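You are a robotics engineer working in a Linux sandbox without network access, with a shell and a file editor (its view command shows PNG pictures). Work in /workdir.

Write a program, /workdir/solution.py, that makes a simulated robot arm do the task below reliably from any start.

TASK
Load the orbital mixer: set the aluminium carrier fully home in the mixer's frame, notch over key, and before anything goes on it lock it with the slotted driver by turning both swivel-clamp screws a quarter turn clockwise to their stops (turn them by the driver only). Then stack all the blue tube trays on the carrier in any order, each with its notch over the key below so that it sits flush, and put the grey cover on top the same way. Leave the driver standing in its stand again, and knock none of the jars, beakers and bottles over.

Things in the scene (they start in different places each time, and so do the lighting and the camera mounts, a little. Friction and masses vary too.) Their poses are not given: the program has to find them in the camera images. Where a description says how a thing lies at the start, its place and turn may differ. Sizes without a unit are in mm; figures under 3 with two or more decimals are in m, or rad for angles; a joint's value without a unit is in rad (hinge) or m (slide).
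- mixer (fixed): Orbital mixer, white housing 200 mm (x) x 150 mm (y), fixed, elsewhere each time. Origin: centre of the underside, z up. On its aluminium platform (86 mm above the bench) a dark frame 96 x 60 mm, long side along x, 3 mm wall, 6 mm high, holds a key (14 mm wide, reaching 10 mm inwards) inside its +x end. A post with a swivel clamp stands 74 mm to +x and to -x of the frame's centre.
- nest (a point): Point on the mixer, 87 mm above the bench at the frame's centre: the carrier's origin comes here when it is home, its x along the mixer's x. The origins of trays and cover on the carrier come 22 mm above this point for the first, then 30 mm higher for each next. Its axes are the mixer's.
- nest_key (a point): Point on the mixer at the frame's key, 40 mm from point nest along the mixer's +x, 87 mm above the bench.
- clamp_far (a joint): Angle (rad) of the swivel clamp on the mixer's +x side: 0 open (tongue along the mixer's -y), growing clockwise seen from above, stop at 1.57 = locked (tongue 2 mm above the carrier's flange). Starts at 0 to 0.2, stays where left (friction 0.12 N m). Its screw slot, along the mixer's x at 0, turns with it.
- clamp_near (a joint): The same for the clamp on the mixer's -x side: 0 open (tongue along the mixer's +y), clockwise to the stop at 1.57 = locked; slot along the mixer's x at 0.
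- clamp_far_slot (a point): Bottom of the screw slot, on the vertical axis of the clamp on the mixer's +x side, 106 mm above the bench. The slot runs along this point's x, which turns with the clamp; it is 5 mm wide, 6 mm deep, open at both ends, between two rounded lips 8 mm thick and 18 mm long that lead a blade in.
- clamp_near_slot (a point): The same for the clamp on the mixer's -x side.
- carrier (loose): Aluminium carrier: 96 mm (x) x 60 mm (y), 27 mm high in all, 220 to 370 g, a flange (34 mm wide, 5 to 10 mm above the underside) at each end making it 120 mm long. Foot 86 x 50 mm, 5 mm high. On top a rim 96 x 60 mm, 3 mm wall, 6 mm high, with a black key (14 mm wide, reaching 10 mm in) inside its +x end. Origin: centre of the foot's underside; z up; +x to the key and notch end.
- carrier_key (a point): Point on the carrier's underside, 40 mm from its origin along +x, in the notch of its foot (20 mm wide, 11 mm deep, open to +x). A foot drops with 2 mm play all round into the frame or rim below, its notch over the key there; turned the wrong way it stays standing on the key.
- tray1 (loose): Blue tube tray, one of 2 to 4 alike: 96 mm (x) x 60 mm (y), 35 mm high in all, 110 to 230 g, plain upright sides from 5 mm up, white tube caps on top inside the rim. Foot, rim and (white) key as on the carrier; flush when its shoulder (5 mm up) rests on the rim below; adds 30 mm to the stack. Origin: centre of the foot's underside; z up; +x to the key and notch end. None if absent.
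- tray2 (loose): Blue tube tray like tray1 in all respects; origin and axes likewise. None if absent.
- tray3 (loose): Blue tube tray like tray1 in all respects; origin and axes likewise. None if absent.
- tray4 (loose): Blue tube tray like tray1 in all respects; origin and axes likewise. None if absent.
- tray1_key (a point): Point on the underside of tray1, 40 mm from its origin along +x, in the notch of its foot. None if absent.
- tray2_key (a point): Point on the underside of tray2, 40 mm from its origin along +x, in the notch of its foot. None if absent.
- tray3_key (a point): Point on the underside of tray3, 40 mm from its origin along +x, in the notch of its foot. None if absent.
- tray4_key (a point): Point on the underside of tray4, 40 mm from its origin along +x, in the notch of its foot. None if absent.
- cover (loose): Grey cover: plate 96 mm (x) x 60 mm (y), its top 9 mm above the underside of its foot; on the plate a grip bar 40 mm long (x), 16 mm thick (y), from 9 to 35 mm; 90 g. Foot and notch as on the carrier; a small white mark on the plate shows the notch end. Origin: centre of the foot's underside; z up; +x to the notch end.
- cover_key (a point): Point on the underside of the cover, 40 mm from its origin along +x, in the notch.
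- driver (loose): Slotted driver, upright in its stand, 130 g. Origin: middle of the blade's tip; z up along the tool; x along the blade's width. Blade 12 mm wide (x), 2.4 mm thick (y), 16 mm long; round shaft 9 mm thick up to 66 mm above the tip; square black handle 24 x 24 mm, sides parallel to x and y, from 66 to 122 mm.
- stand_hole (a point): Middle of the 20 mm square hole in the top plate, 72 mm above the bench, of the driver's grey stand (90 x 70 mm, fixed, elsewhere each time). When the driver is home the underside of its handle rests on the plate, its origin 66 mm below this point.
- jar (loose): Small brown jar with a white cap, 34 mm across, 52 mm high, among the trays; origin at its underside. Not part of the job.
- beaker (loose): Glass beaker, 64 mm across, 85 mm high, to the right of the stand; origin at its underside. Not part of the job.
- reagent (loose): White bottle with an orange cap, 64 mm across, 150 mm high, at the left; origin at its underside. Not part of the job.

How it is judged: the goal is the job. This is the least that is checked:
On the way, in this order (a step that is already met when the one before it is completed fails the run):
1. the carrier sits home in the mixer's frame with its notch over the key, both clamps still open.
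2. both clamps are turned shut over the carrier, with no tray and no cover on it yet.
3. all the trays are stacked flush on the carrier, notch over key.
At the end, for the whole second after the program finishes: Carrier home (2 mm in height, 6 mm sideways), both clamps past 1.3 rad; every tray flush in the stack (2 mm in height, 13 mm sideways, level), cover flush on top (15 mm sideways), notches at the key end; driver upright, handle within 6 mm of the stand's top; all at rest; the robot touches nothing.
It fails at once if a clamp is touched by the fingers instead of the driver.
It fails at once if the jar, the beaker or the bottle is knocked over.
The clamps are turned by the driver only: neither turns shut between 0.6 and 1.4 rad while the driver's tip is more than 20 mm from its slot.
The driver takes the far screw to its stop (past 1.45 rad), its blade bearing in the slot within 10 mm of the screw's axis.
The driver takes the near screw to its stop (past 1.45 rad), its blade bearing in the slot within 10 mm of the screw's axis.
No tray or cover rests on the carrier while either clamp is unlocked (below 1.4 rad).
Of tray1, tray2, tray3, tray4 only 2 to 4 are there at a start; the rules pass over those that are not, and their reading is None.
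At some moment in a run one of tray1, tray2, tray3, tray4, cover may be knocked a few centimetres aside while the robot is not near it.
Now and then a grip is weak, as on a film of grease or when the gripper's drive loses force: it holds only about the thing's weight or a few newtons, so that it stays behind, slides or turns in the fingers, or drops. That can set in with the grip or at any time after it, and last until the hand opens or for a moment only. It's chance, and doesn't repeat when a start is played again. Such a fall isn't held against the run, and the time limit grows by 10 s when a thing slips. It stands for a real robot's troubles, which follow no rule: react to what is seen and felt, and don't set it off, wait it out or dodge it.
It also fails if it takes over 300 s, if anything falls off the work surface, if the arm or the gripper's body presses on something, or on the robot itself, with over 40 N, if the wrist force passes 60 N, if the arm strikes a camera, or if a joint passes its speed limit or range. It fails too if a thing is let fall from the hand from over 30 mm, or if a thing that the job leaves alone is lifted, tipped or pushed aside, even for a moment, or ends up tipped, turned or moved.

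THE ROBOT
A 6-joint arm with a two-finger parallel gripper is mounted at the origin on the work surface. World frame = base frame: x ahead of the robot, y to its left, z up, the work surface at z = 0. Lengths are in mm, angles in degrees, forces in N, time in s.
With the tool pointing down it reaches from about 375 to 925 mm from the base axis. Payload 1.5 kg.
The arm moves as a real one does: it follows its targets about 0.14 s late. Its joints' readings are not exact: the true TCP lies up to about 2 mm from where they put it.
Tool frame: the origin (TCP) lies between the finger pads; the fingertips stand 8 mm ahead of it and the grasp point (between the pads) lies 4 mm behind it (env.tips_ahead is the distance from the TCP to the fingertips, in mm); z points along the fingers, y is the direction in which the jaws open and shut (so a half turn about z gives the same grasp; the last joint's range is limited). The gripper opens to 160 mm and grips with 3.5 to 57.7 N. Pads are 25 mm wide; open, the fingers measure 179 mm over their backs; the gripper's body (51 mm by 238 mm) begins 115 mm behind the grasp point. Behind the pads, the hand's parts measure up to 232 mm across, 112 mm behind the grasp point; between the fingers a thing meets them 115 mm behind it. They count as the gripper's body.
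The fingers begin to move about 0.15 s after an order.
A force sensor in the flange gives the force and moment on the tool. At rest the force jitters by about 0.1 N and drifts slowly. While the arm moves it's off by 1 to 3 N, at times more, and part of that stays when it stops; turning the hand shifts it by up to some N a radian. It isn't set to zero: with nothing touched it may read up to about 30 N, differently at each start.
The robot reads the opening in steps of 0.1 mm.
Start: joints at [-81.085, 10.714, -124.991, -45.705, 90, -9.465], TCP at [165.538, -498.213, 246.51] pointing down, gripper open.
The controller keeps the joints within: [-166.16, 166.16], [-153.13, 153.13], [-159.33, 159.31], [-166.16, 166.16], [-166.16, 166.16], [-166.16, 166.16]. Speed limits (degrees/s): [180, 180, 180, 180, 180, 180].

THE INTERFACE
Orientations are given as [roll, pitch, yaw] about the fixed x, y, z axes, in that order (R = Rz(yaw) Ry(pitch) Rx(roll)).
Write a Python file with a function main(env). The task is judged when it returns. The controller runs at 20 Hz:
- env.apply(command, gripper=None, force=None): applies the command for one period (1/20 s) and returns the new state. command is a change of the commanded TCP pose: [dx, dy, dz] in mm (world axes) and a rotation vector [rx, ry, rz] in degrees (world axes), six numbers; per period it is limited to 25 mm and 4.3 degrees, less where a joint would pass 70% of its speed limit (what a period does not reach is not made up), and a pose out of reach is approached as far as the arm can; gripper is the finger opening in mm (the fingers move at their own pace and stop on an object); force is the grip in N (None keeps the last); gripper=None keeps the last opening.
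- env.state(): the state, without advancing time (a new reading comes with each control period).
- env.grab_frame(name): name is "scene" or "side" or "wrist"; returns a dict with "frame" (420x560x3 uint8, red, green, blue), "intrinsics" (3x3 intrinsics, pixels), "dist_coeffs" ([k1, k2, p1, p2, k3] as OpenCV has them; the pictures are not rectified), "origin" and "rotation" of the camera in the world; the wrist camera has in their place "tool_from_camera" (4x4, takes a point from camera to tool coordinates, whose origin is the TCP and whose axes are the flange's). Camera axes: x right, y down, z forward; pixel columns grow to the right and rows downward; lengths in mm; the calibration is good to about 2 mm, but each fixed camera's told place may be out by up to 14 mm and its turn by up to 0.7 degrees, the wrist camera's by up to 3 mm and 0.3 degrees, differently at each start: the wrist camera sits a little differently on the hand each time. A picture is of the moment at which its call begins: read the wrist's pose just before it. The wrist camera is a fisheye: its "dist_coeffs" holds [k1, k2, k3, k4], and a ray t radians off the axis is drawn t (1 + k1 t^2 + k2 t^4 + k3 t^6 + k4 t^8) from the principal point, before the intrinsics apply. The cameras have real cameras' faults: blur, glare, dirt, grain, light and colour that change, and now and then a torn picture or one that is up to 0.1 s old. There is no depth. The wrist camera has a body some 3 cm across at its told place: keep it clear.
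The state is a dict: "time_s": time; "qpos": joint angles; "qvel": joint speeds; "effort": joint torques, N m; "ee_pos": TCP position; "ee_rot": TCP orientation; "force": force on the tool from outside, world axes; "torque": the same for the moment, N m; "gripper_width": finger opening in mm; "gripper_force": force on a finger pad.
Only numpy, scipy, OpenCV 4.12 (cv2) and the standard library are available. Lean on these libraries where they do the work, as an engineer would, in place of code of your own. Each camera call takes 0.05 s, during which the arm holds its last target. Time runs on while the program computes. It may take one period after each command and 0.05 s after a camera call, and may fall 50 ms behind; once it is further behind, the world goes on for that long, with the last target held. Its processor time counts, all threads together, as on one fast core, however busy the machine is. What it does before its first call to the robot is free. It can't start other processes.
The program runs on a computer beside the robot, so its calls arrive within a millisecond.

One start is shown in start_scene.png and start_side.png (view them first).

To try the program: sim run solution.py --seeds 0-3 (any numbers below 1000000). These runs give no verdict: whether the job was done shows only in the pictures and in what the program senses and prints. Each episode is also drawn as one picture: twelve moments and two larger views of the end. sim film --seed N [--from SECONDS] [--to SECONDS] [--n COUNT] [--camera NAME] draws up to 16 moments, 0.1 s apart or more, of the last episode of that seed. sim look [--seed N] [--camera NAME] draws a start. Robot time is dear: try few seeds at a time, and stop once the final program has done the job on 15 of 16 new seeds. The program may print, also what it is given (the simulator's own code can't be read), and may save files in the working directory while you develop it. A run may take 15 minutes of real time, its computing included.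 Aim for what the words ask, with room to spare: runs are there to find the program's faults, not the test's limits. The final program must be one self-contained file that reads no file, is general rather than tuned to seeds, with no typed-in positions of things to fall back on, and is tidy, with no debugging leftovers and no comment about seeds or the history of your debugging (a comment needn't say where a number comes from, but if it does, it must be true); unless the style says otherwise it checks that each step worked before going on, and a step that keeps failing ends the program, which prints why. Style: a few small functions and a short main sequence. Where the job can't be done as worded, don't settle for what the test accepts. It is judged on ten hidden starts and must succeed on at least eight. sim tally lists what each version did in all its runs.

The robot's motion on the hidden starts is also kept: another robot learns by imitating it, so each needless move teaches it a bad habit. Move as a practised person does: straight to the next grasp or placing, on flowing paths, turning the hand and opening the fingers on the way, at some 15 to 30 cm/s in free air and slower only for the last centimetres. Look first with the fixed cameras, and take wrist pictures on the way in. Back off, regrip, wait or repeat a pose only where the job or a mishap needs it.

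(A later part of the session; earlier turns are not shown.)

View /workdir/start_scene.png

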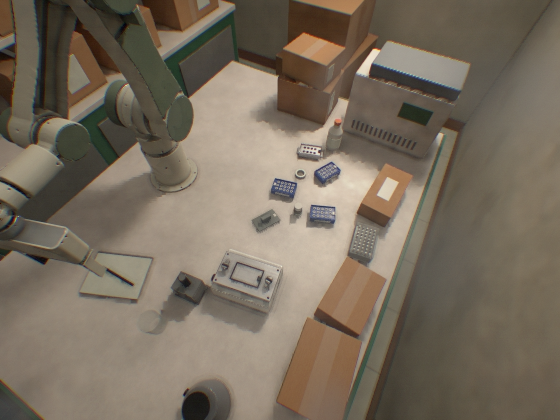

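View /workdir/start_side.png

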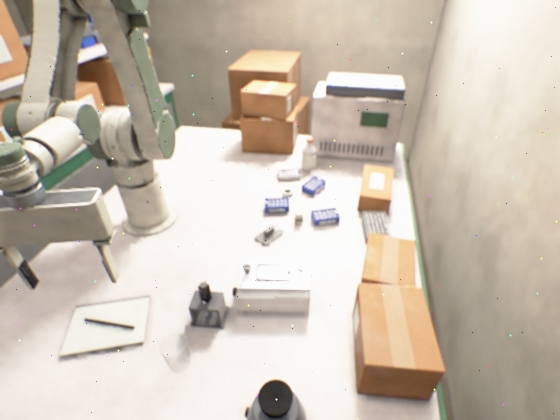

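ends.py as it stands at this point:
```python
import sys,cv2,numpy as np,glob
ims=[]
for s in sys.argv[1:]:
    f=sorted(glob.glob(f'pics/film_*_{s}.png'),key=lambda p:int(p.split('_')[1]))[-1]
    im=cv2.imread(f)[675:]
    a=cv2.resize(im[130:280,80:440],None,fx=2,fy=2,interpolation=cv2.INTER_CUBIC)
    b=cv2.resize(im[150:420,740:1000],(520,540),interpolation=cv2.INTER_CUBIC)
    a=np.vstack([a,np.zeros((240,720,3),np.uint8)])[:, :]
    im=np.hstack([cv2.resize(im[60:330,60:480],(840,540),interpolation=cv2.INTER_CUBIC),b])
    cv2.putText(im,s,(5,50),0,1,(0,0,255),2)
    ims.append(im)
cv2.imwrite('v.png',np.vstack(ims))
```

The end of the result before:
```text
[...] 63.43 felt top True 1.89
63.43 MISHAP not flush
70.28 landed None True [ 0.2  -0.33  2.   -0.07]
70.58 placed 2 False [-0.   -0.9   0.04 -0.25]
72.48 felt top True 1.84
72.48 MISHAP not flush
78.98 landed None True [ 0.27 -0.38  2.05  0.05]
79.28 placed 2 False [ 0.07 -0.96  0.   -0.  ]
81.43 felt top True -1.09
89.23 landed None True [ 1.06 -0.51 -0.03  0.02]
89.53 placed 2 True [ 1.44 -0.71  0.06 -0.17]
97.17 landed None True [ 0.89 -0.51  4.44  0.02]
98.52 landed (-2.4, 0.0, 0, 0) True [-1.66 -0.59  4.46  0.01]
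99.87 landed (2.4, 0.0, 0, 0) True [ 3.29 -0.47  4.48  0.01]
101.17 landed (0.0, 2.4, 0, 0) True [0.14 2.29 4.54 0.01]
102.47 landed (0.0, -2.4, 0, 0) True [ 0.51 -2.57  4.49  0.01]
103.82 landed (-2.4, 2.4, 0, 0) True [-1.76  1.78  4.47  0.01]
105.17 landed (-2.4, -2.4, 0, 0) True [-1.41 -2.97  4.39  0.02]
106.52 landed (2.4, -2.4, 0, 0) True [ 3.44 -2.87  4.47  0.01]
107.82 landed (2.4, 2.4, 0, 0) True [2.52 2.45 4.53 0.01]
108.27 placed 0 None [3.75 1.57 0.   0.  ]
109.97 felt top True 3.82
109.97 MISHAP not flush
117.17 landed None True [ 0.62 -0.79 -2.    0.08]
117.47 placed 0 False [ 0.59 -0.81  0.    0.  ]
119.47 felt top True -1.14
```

```bash
cd /workdir && md5sum solution.py; sim run solution.py --seeds 400-405 | grep -v drawn; python3 ends.py 400 401 402; cp v.png v1.png; python3 ends.py 403 404 405
```

```text
b6edde4d239dbe652db2271351204c04  solution.py
seed 400: ran (65.98 s, 2.18 s of it while the program computed)
  peaks (forces smoothed over 0.04 s; joint_speed as a share of its limit): {'wrist_N': 11.31, 'joint_speed': 0.44}
  printed:
    done: carrier locked, 2 trays and the cover stacked
seed 401: ran (62.86 s, 2.16 s of it while the program computed)
  peaks (forces smoothed over 0.04 s; joint_speed as a share of its limit): {'wrist_N': 9.17, 'joint_speed': 0.43}
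  printed:
    carrier: the grip is weak
    done: carrier locked, 2 trays and the cover stacked
seed 402: ran (61.15 s, 2.2 s of it while the program computed)
  peaks (forces smoothed over 0.04 s; joint_speed as a share of its limit): {'wrist_N': 16.98, 'joint_speed': 0.43}
  printed:
    done: carrier locked, 2 trays and the cover stacked
seed 403: ran (71.03 s, 2.33 s of it while the program computed)
  peaks (forces smoothed over 0.04 s; joint_speed as a share of its limit): {'wrist_N': 9.53, 'joint_speed': 0.48}
  printed:
    done: carrier locked, 3 trays and the cover stacked
seed 404: ran (60.17 s, 2.02 s of it while the program computed)
  peaks (forces smoothed over 0.04 s; joint_speed as a share of its limit): {'wrist_N': 14.63, 'joint_speed': 0.5}
  printed:
    done: carrier locked, 2 trays and the cover stacked
seed 405: ran (72.78 s, 2.23 s of it while the program computed)
  peaks (forces smoothed over 0.04 s; joint_speed as a share of its limit): {'wrist_N': 9.41, 'joint_speed': 0.46}
  printed:
    tray: the grip is weak
    done: carrier locked, 3 trays and the cover stacked
6 run
```

View /workdir/v1.png

View /workdir/v.png

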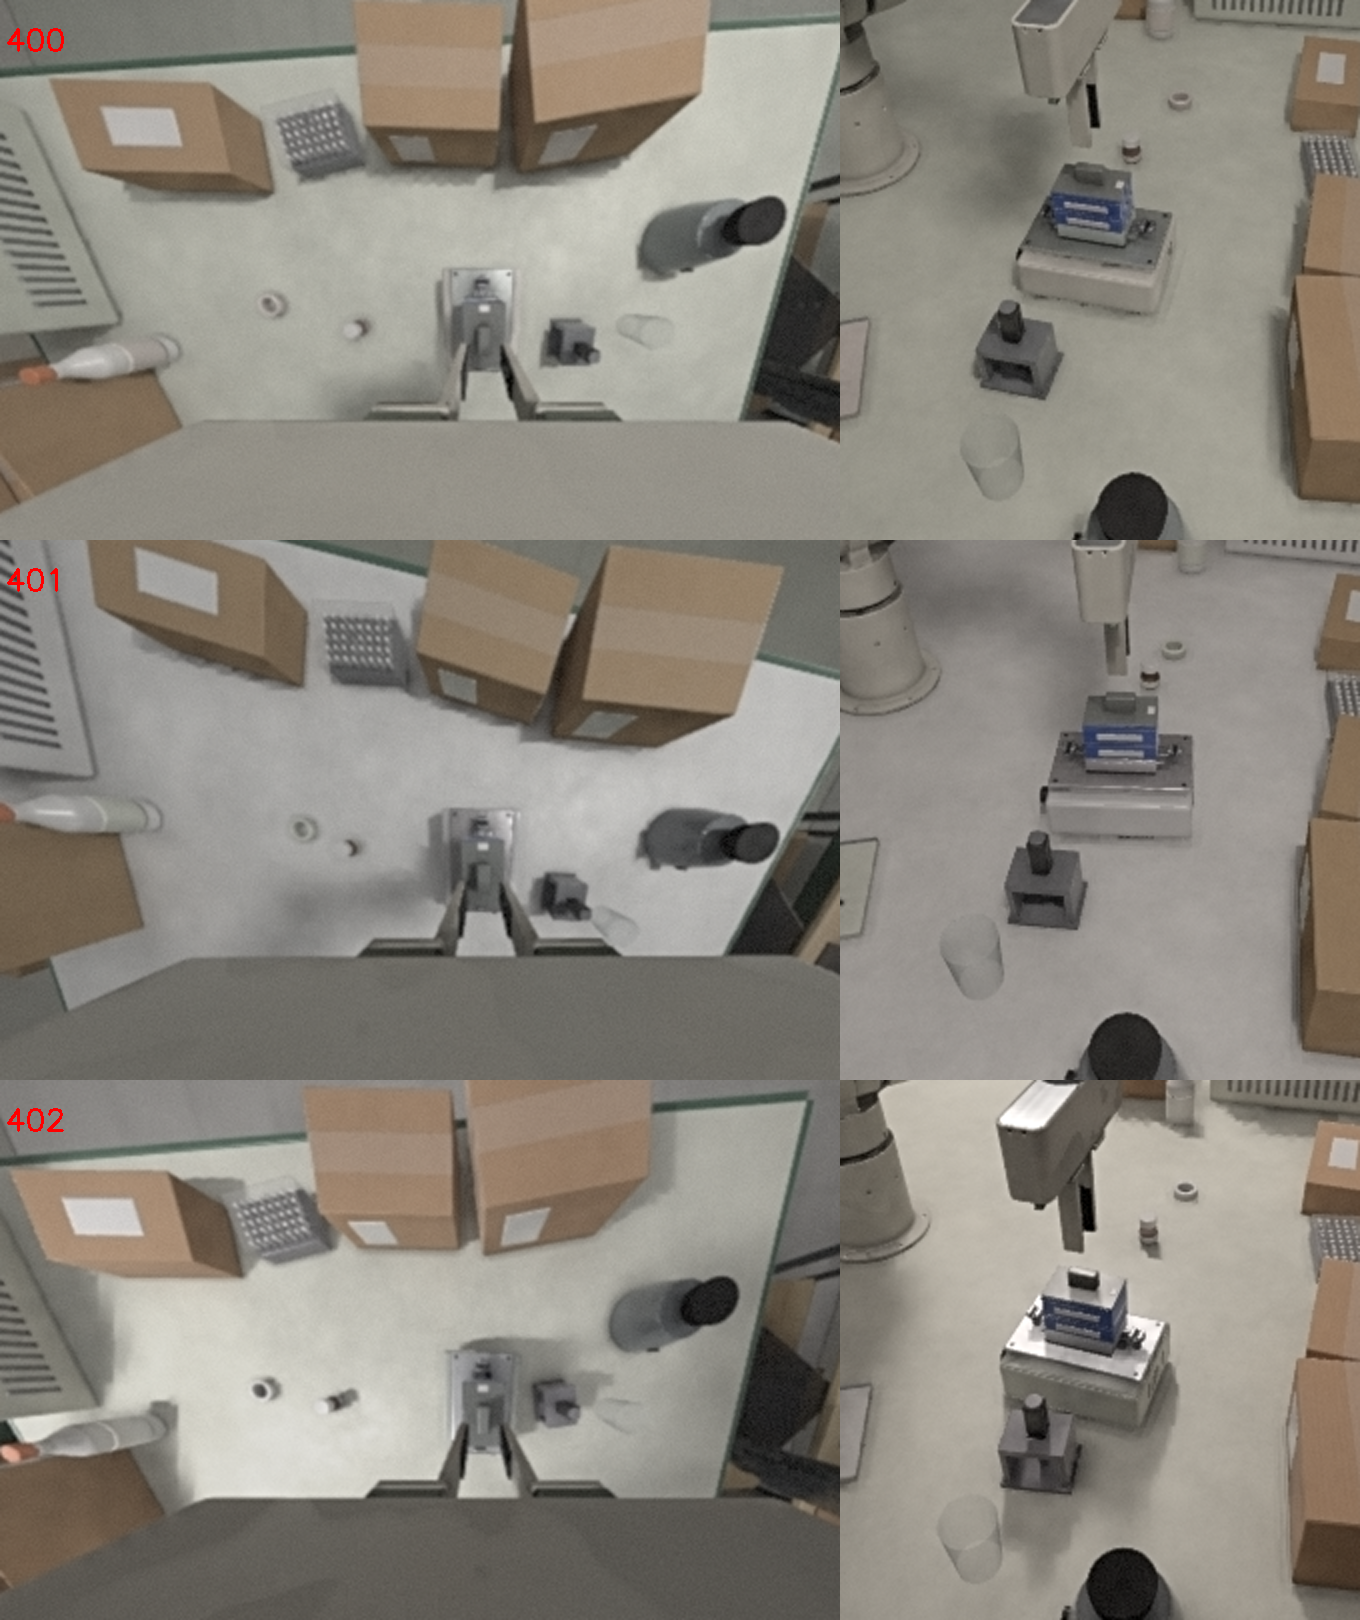

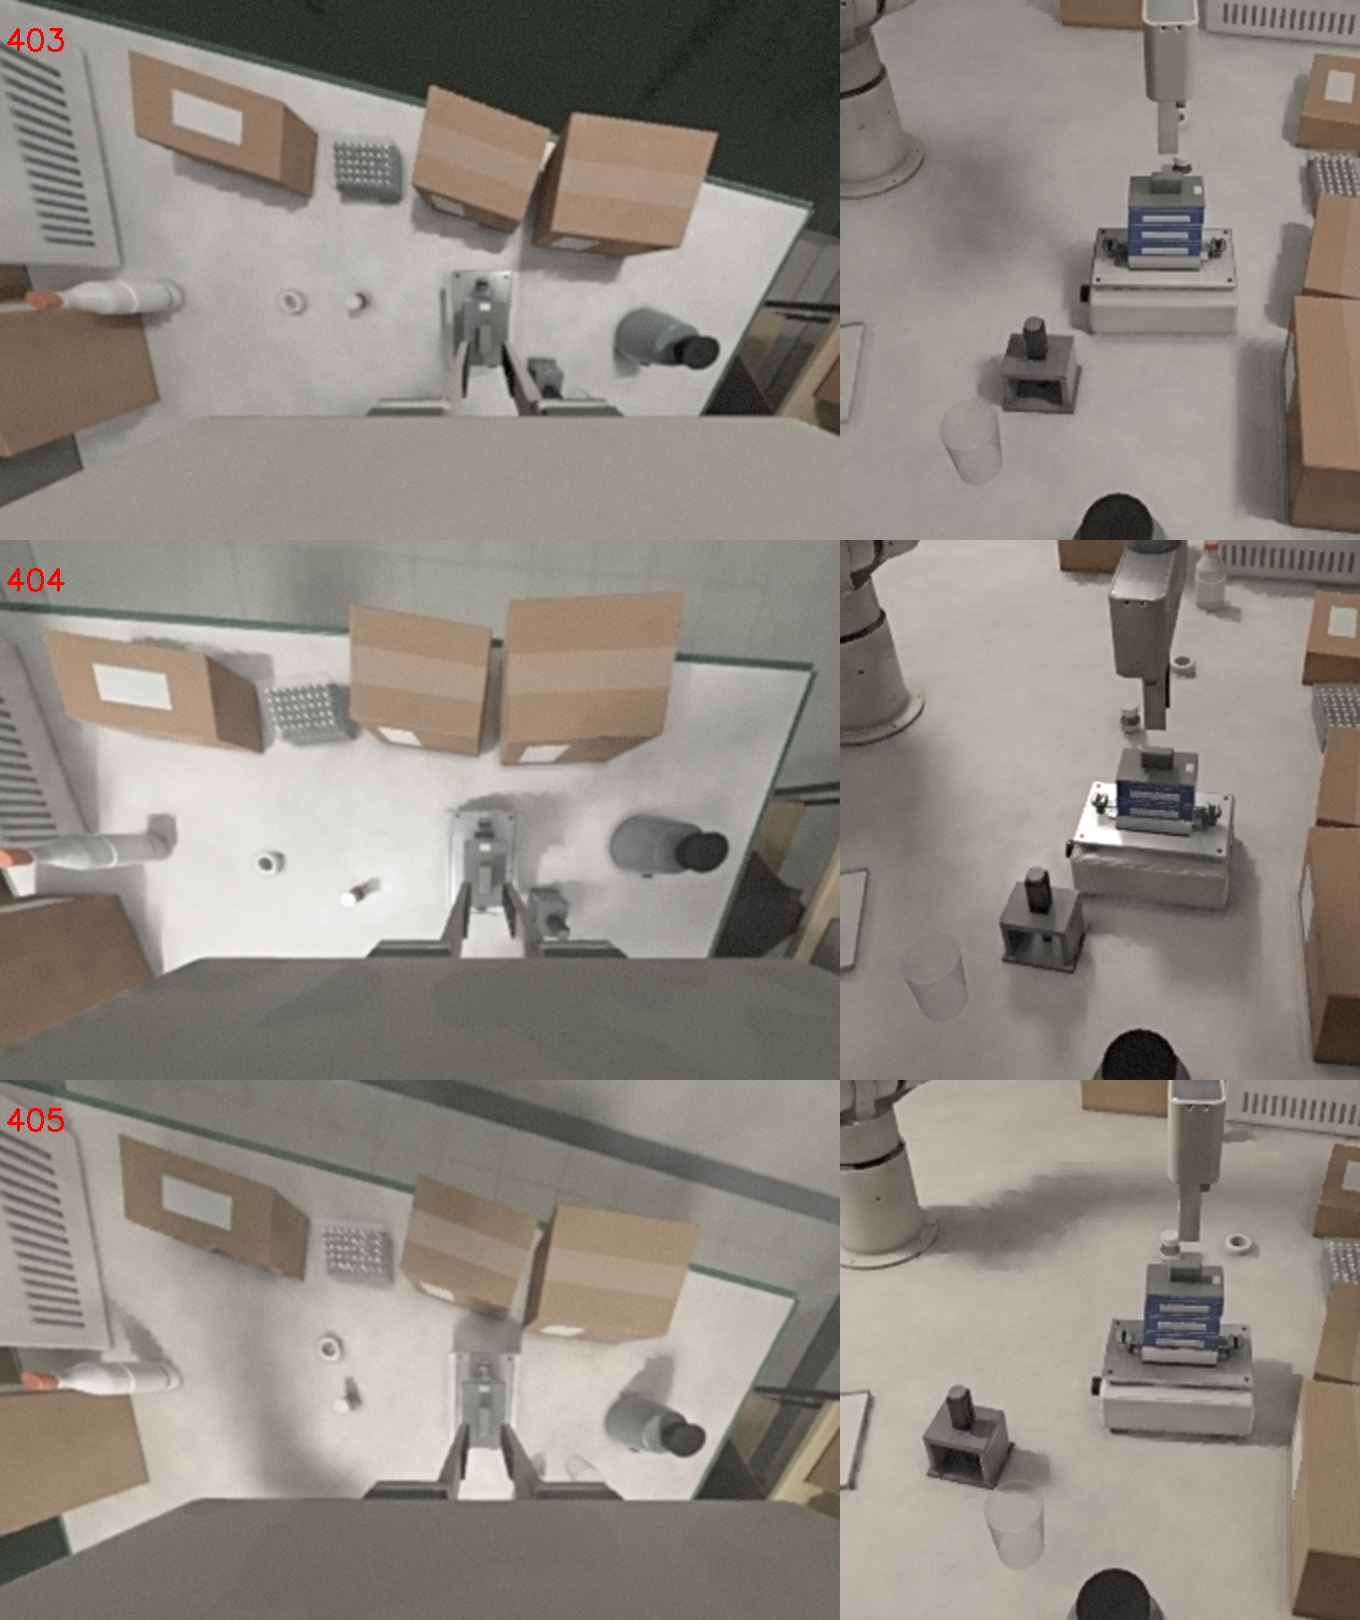

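```bash
cd /workdir && sim run solution.py --seeds 406-410 | grep -v drawn; python3 ends.py 406 407 408; cp v.png v1.png; python3 ends.py 409 410
```

```text
seed 406: ran (70.48 s, 2.58 s of it while the program computed)
  peaks (forces smoothed over 0.04 s; joint_speed as a share of its limit): {'wrist_N': 11.52, 'joint_speed': 0.42}
  printed:
    done: carrier locked, 3 trays and the cover stacked
seed 407: ran (71.07 s, 2.37 s of it while the program computed)
  peaks (forces smoothed over 0.04 s; joint_speed as a share of its limit): {'wrist_N': 10.1, 'joint_speed': 0.45}
  printed:
    done: carrier locked, 3 trays and the cover stacked
seed 408: ran (79.77 s, 2.47 s of it while the program computed)
  peaks (forces smoothed over 0.04 s; joint_speed as a share of its limit): {'wrist_N': 10.51, 'joint_speed': 0.42}
  printed:
    done: carrier locked, 4 trays and the cover stacked
seed 409: ran (78.95 s, 2.35 s of it while the program computed)
  peaks (forces smoothed over 0.04 s; joint_speed as a share of its limit): {'wrist_N': 9.73, 'joint_speed': 0.47}
  printed:
    done: carrier locked, 4 trays and the cover stacked
seed 410: ran (65.1 s, 2.3 s of it while the program computed)
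  peaks (forces smoothed over 0.04 s; joint_speed as a share of its limit): {'wrist_N': 11.01, 'joint_speed': 0.43}
  printed:
    done: carrier locked, 2 trays and the cover stacked
5 run
```

View /workdir/v1.png

View /workdir/v.png

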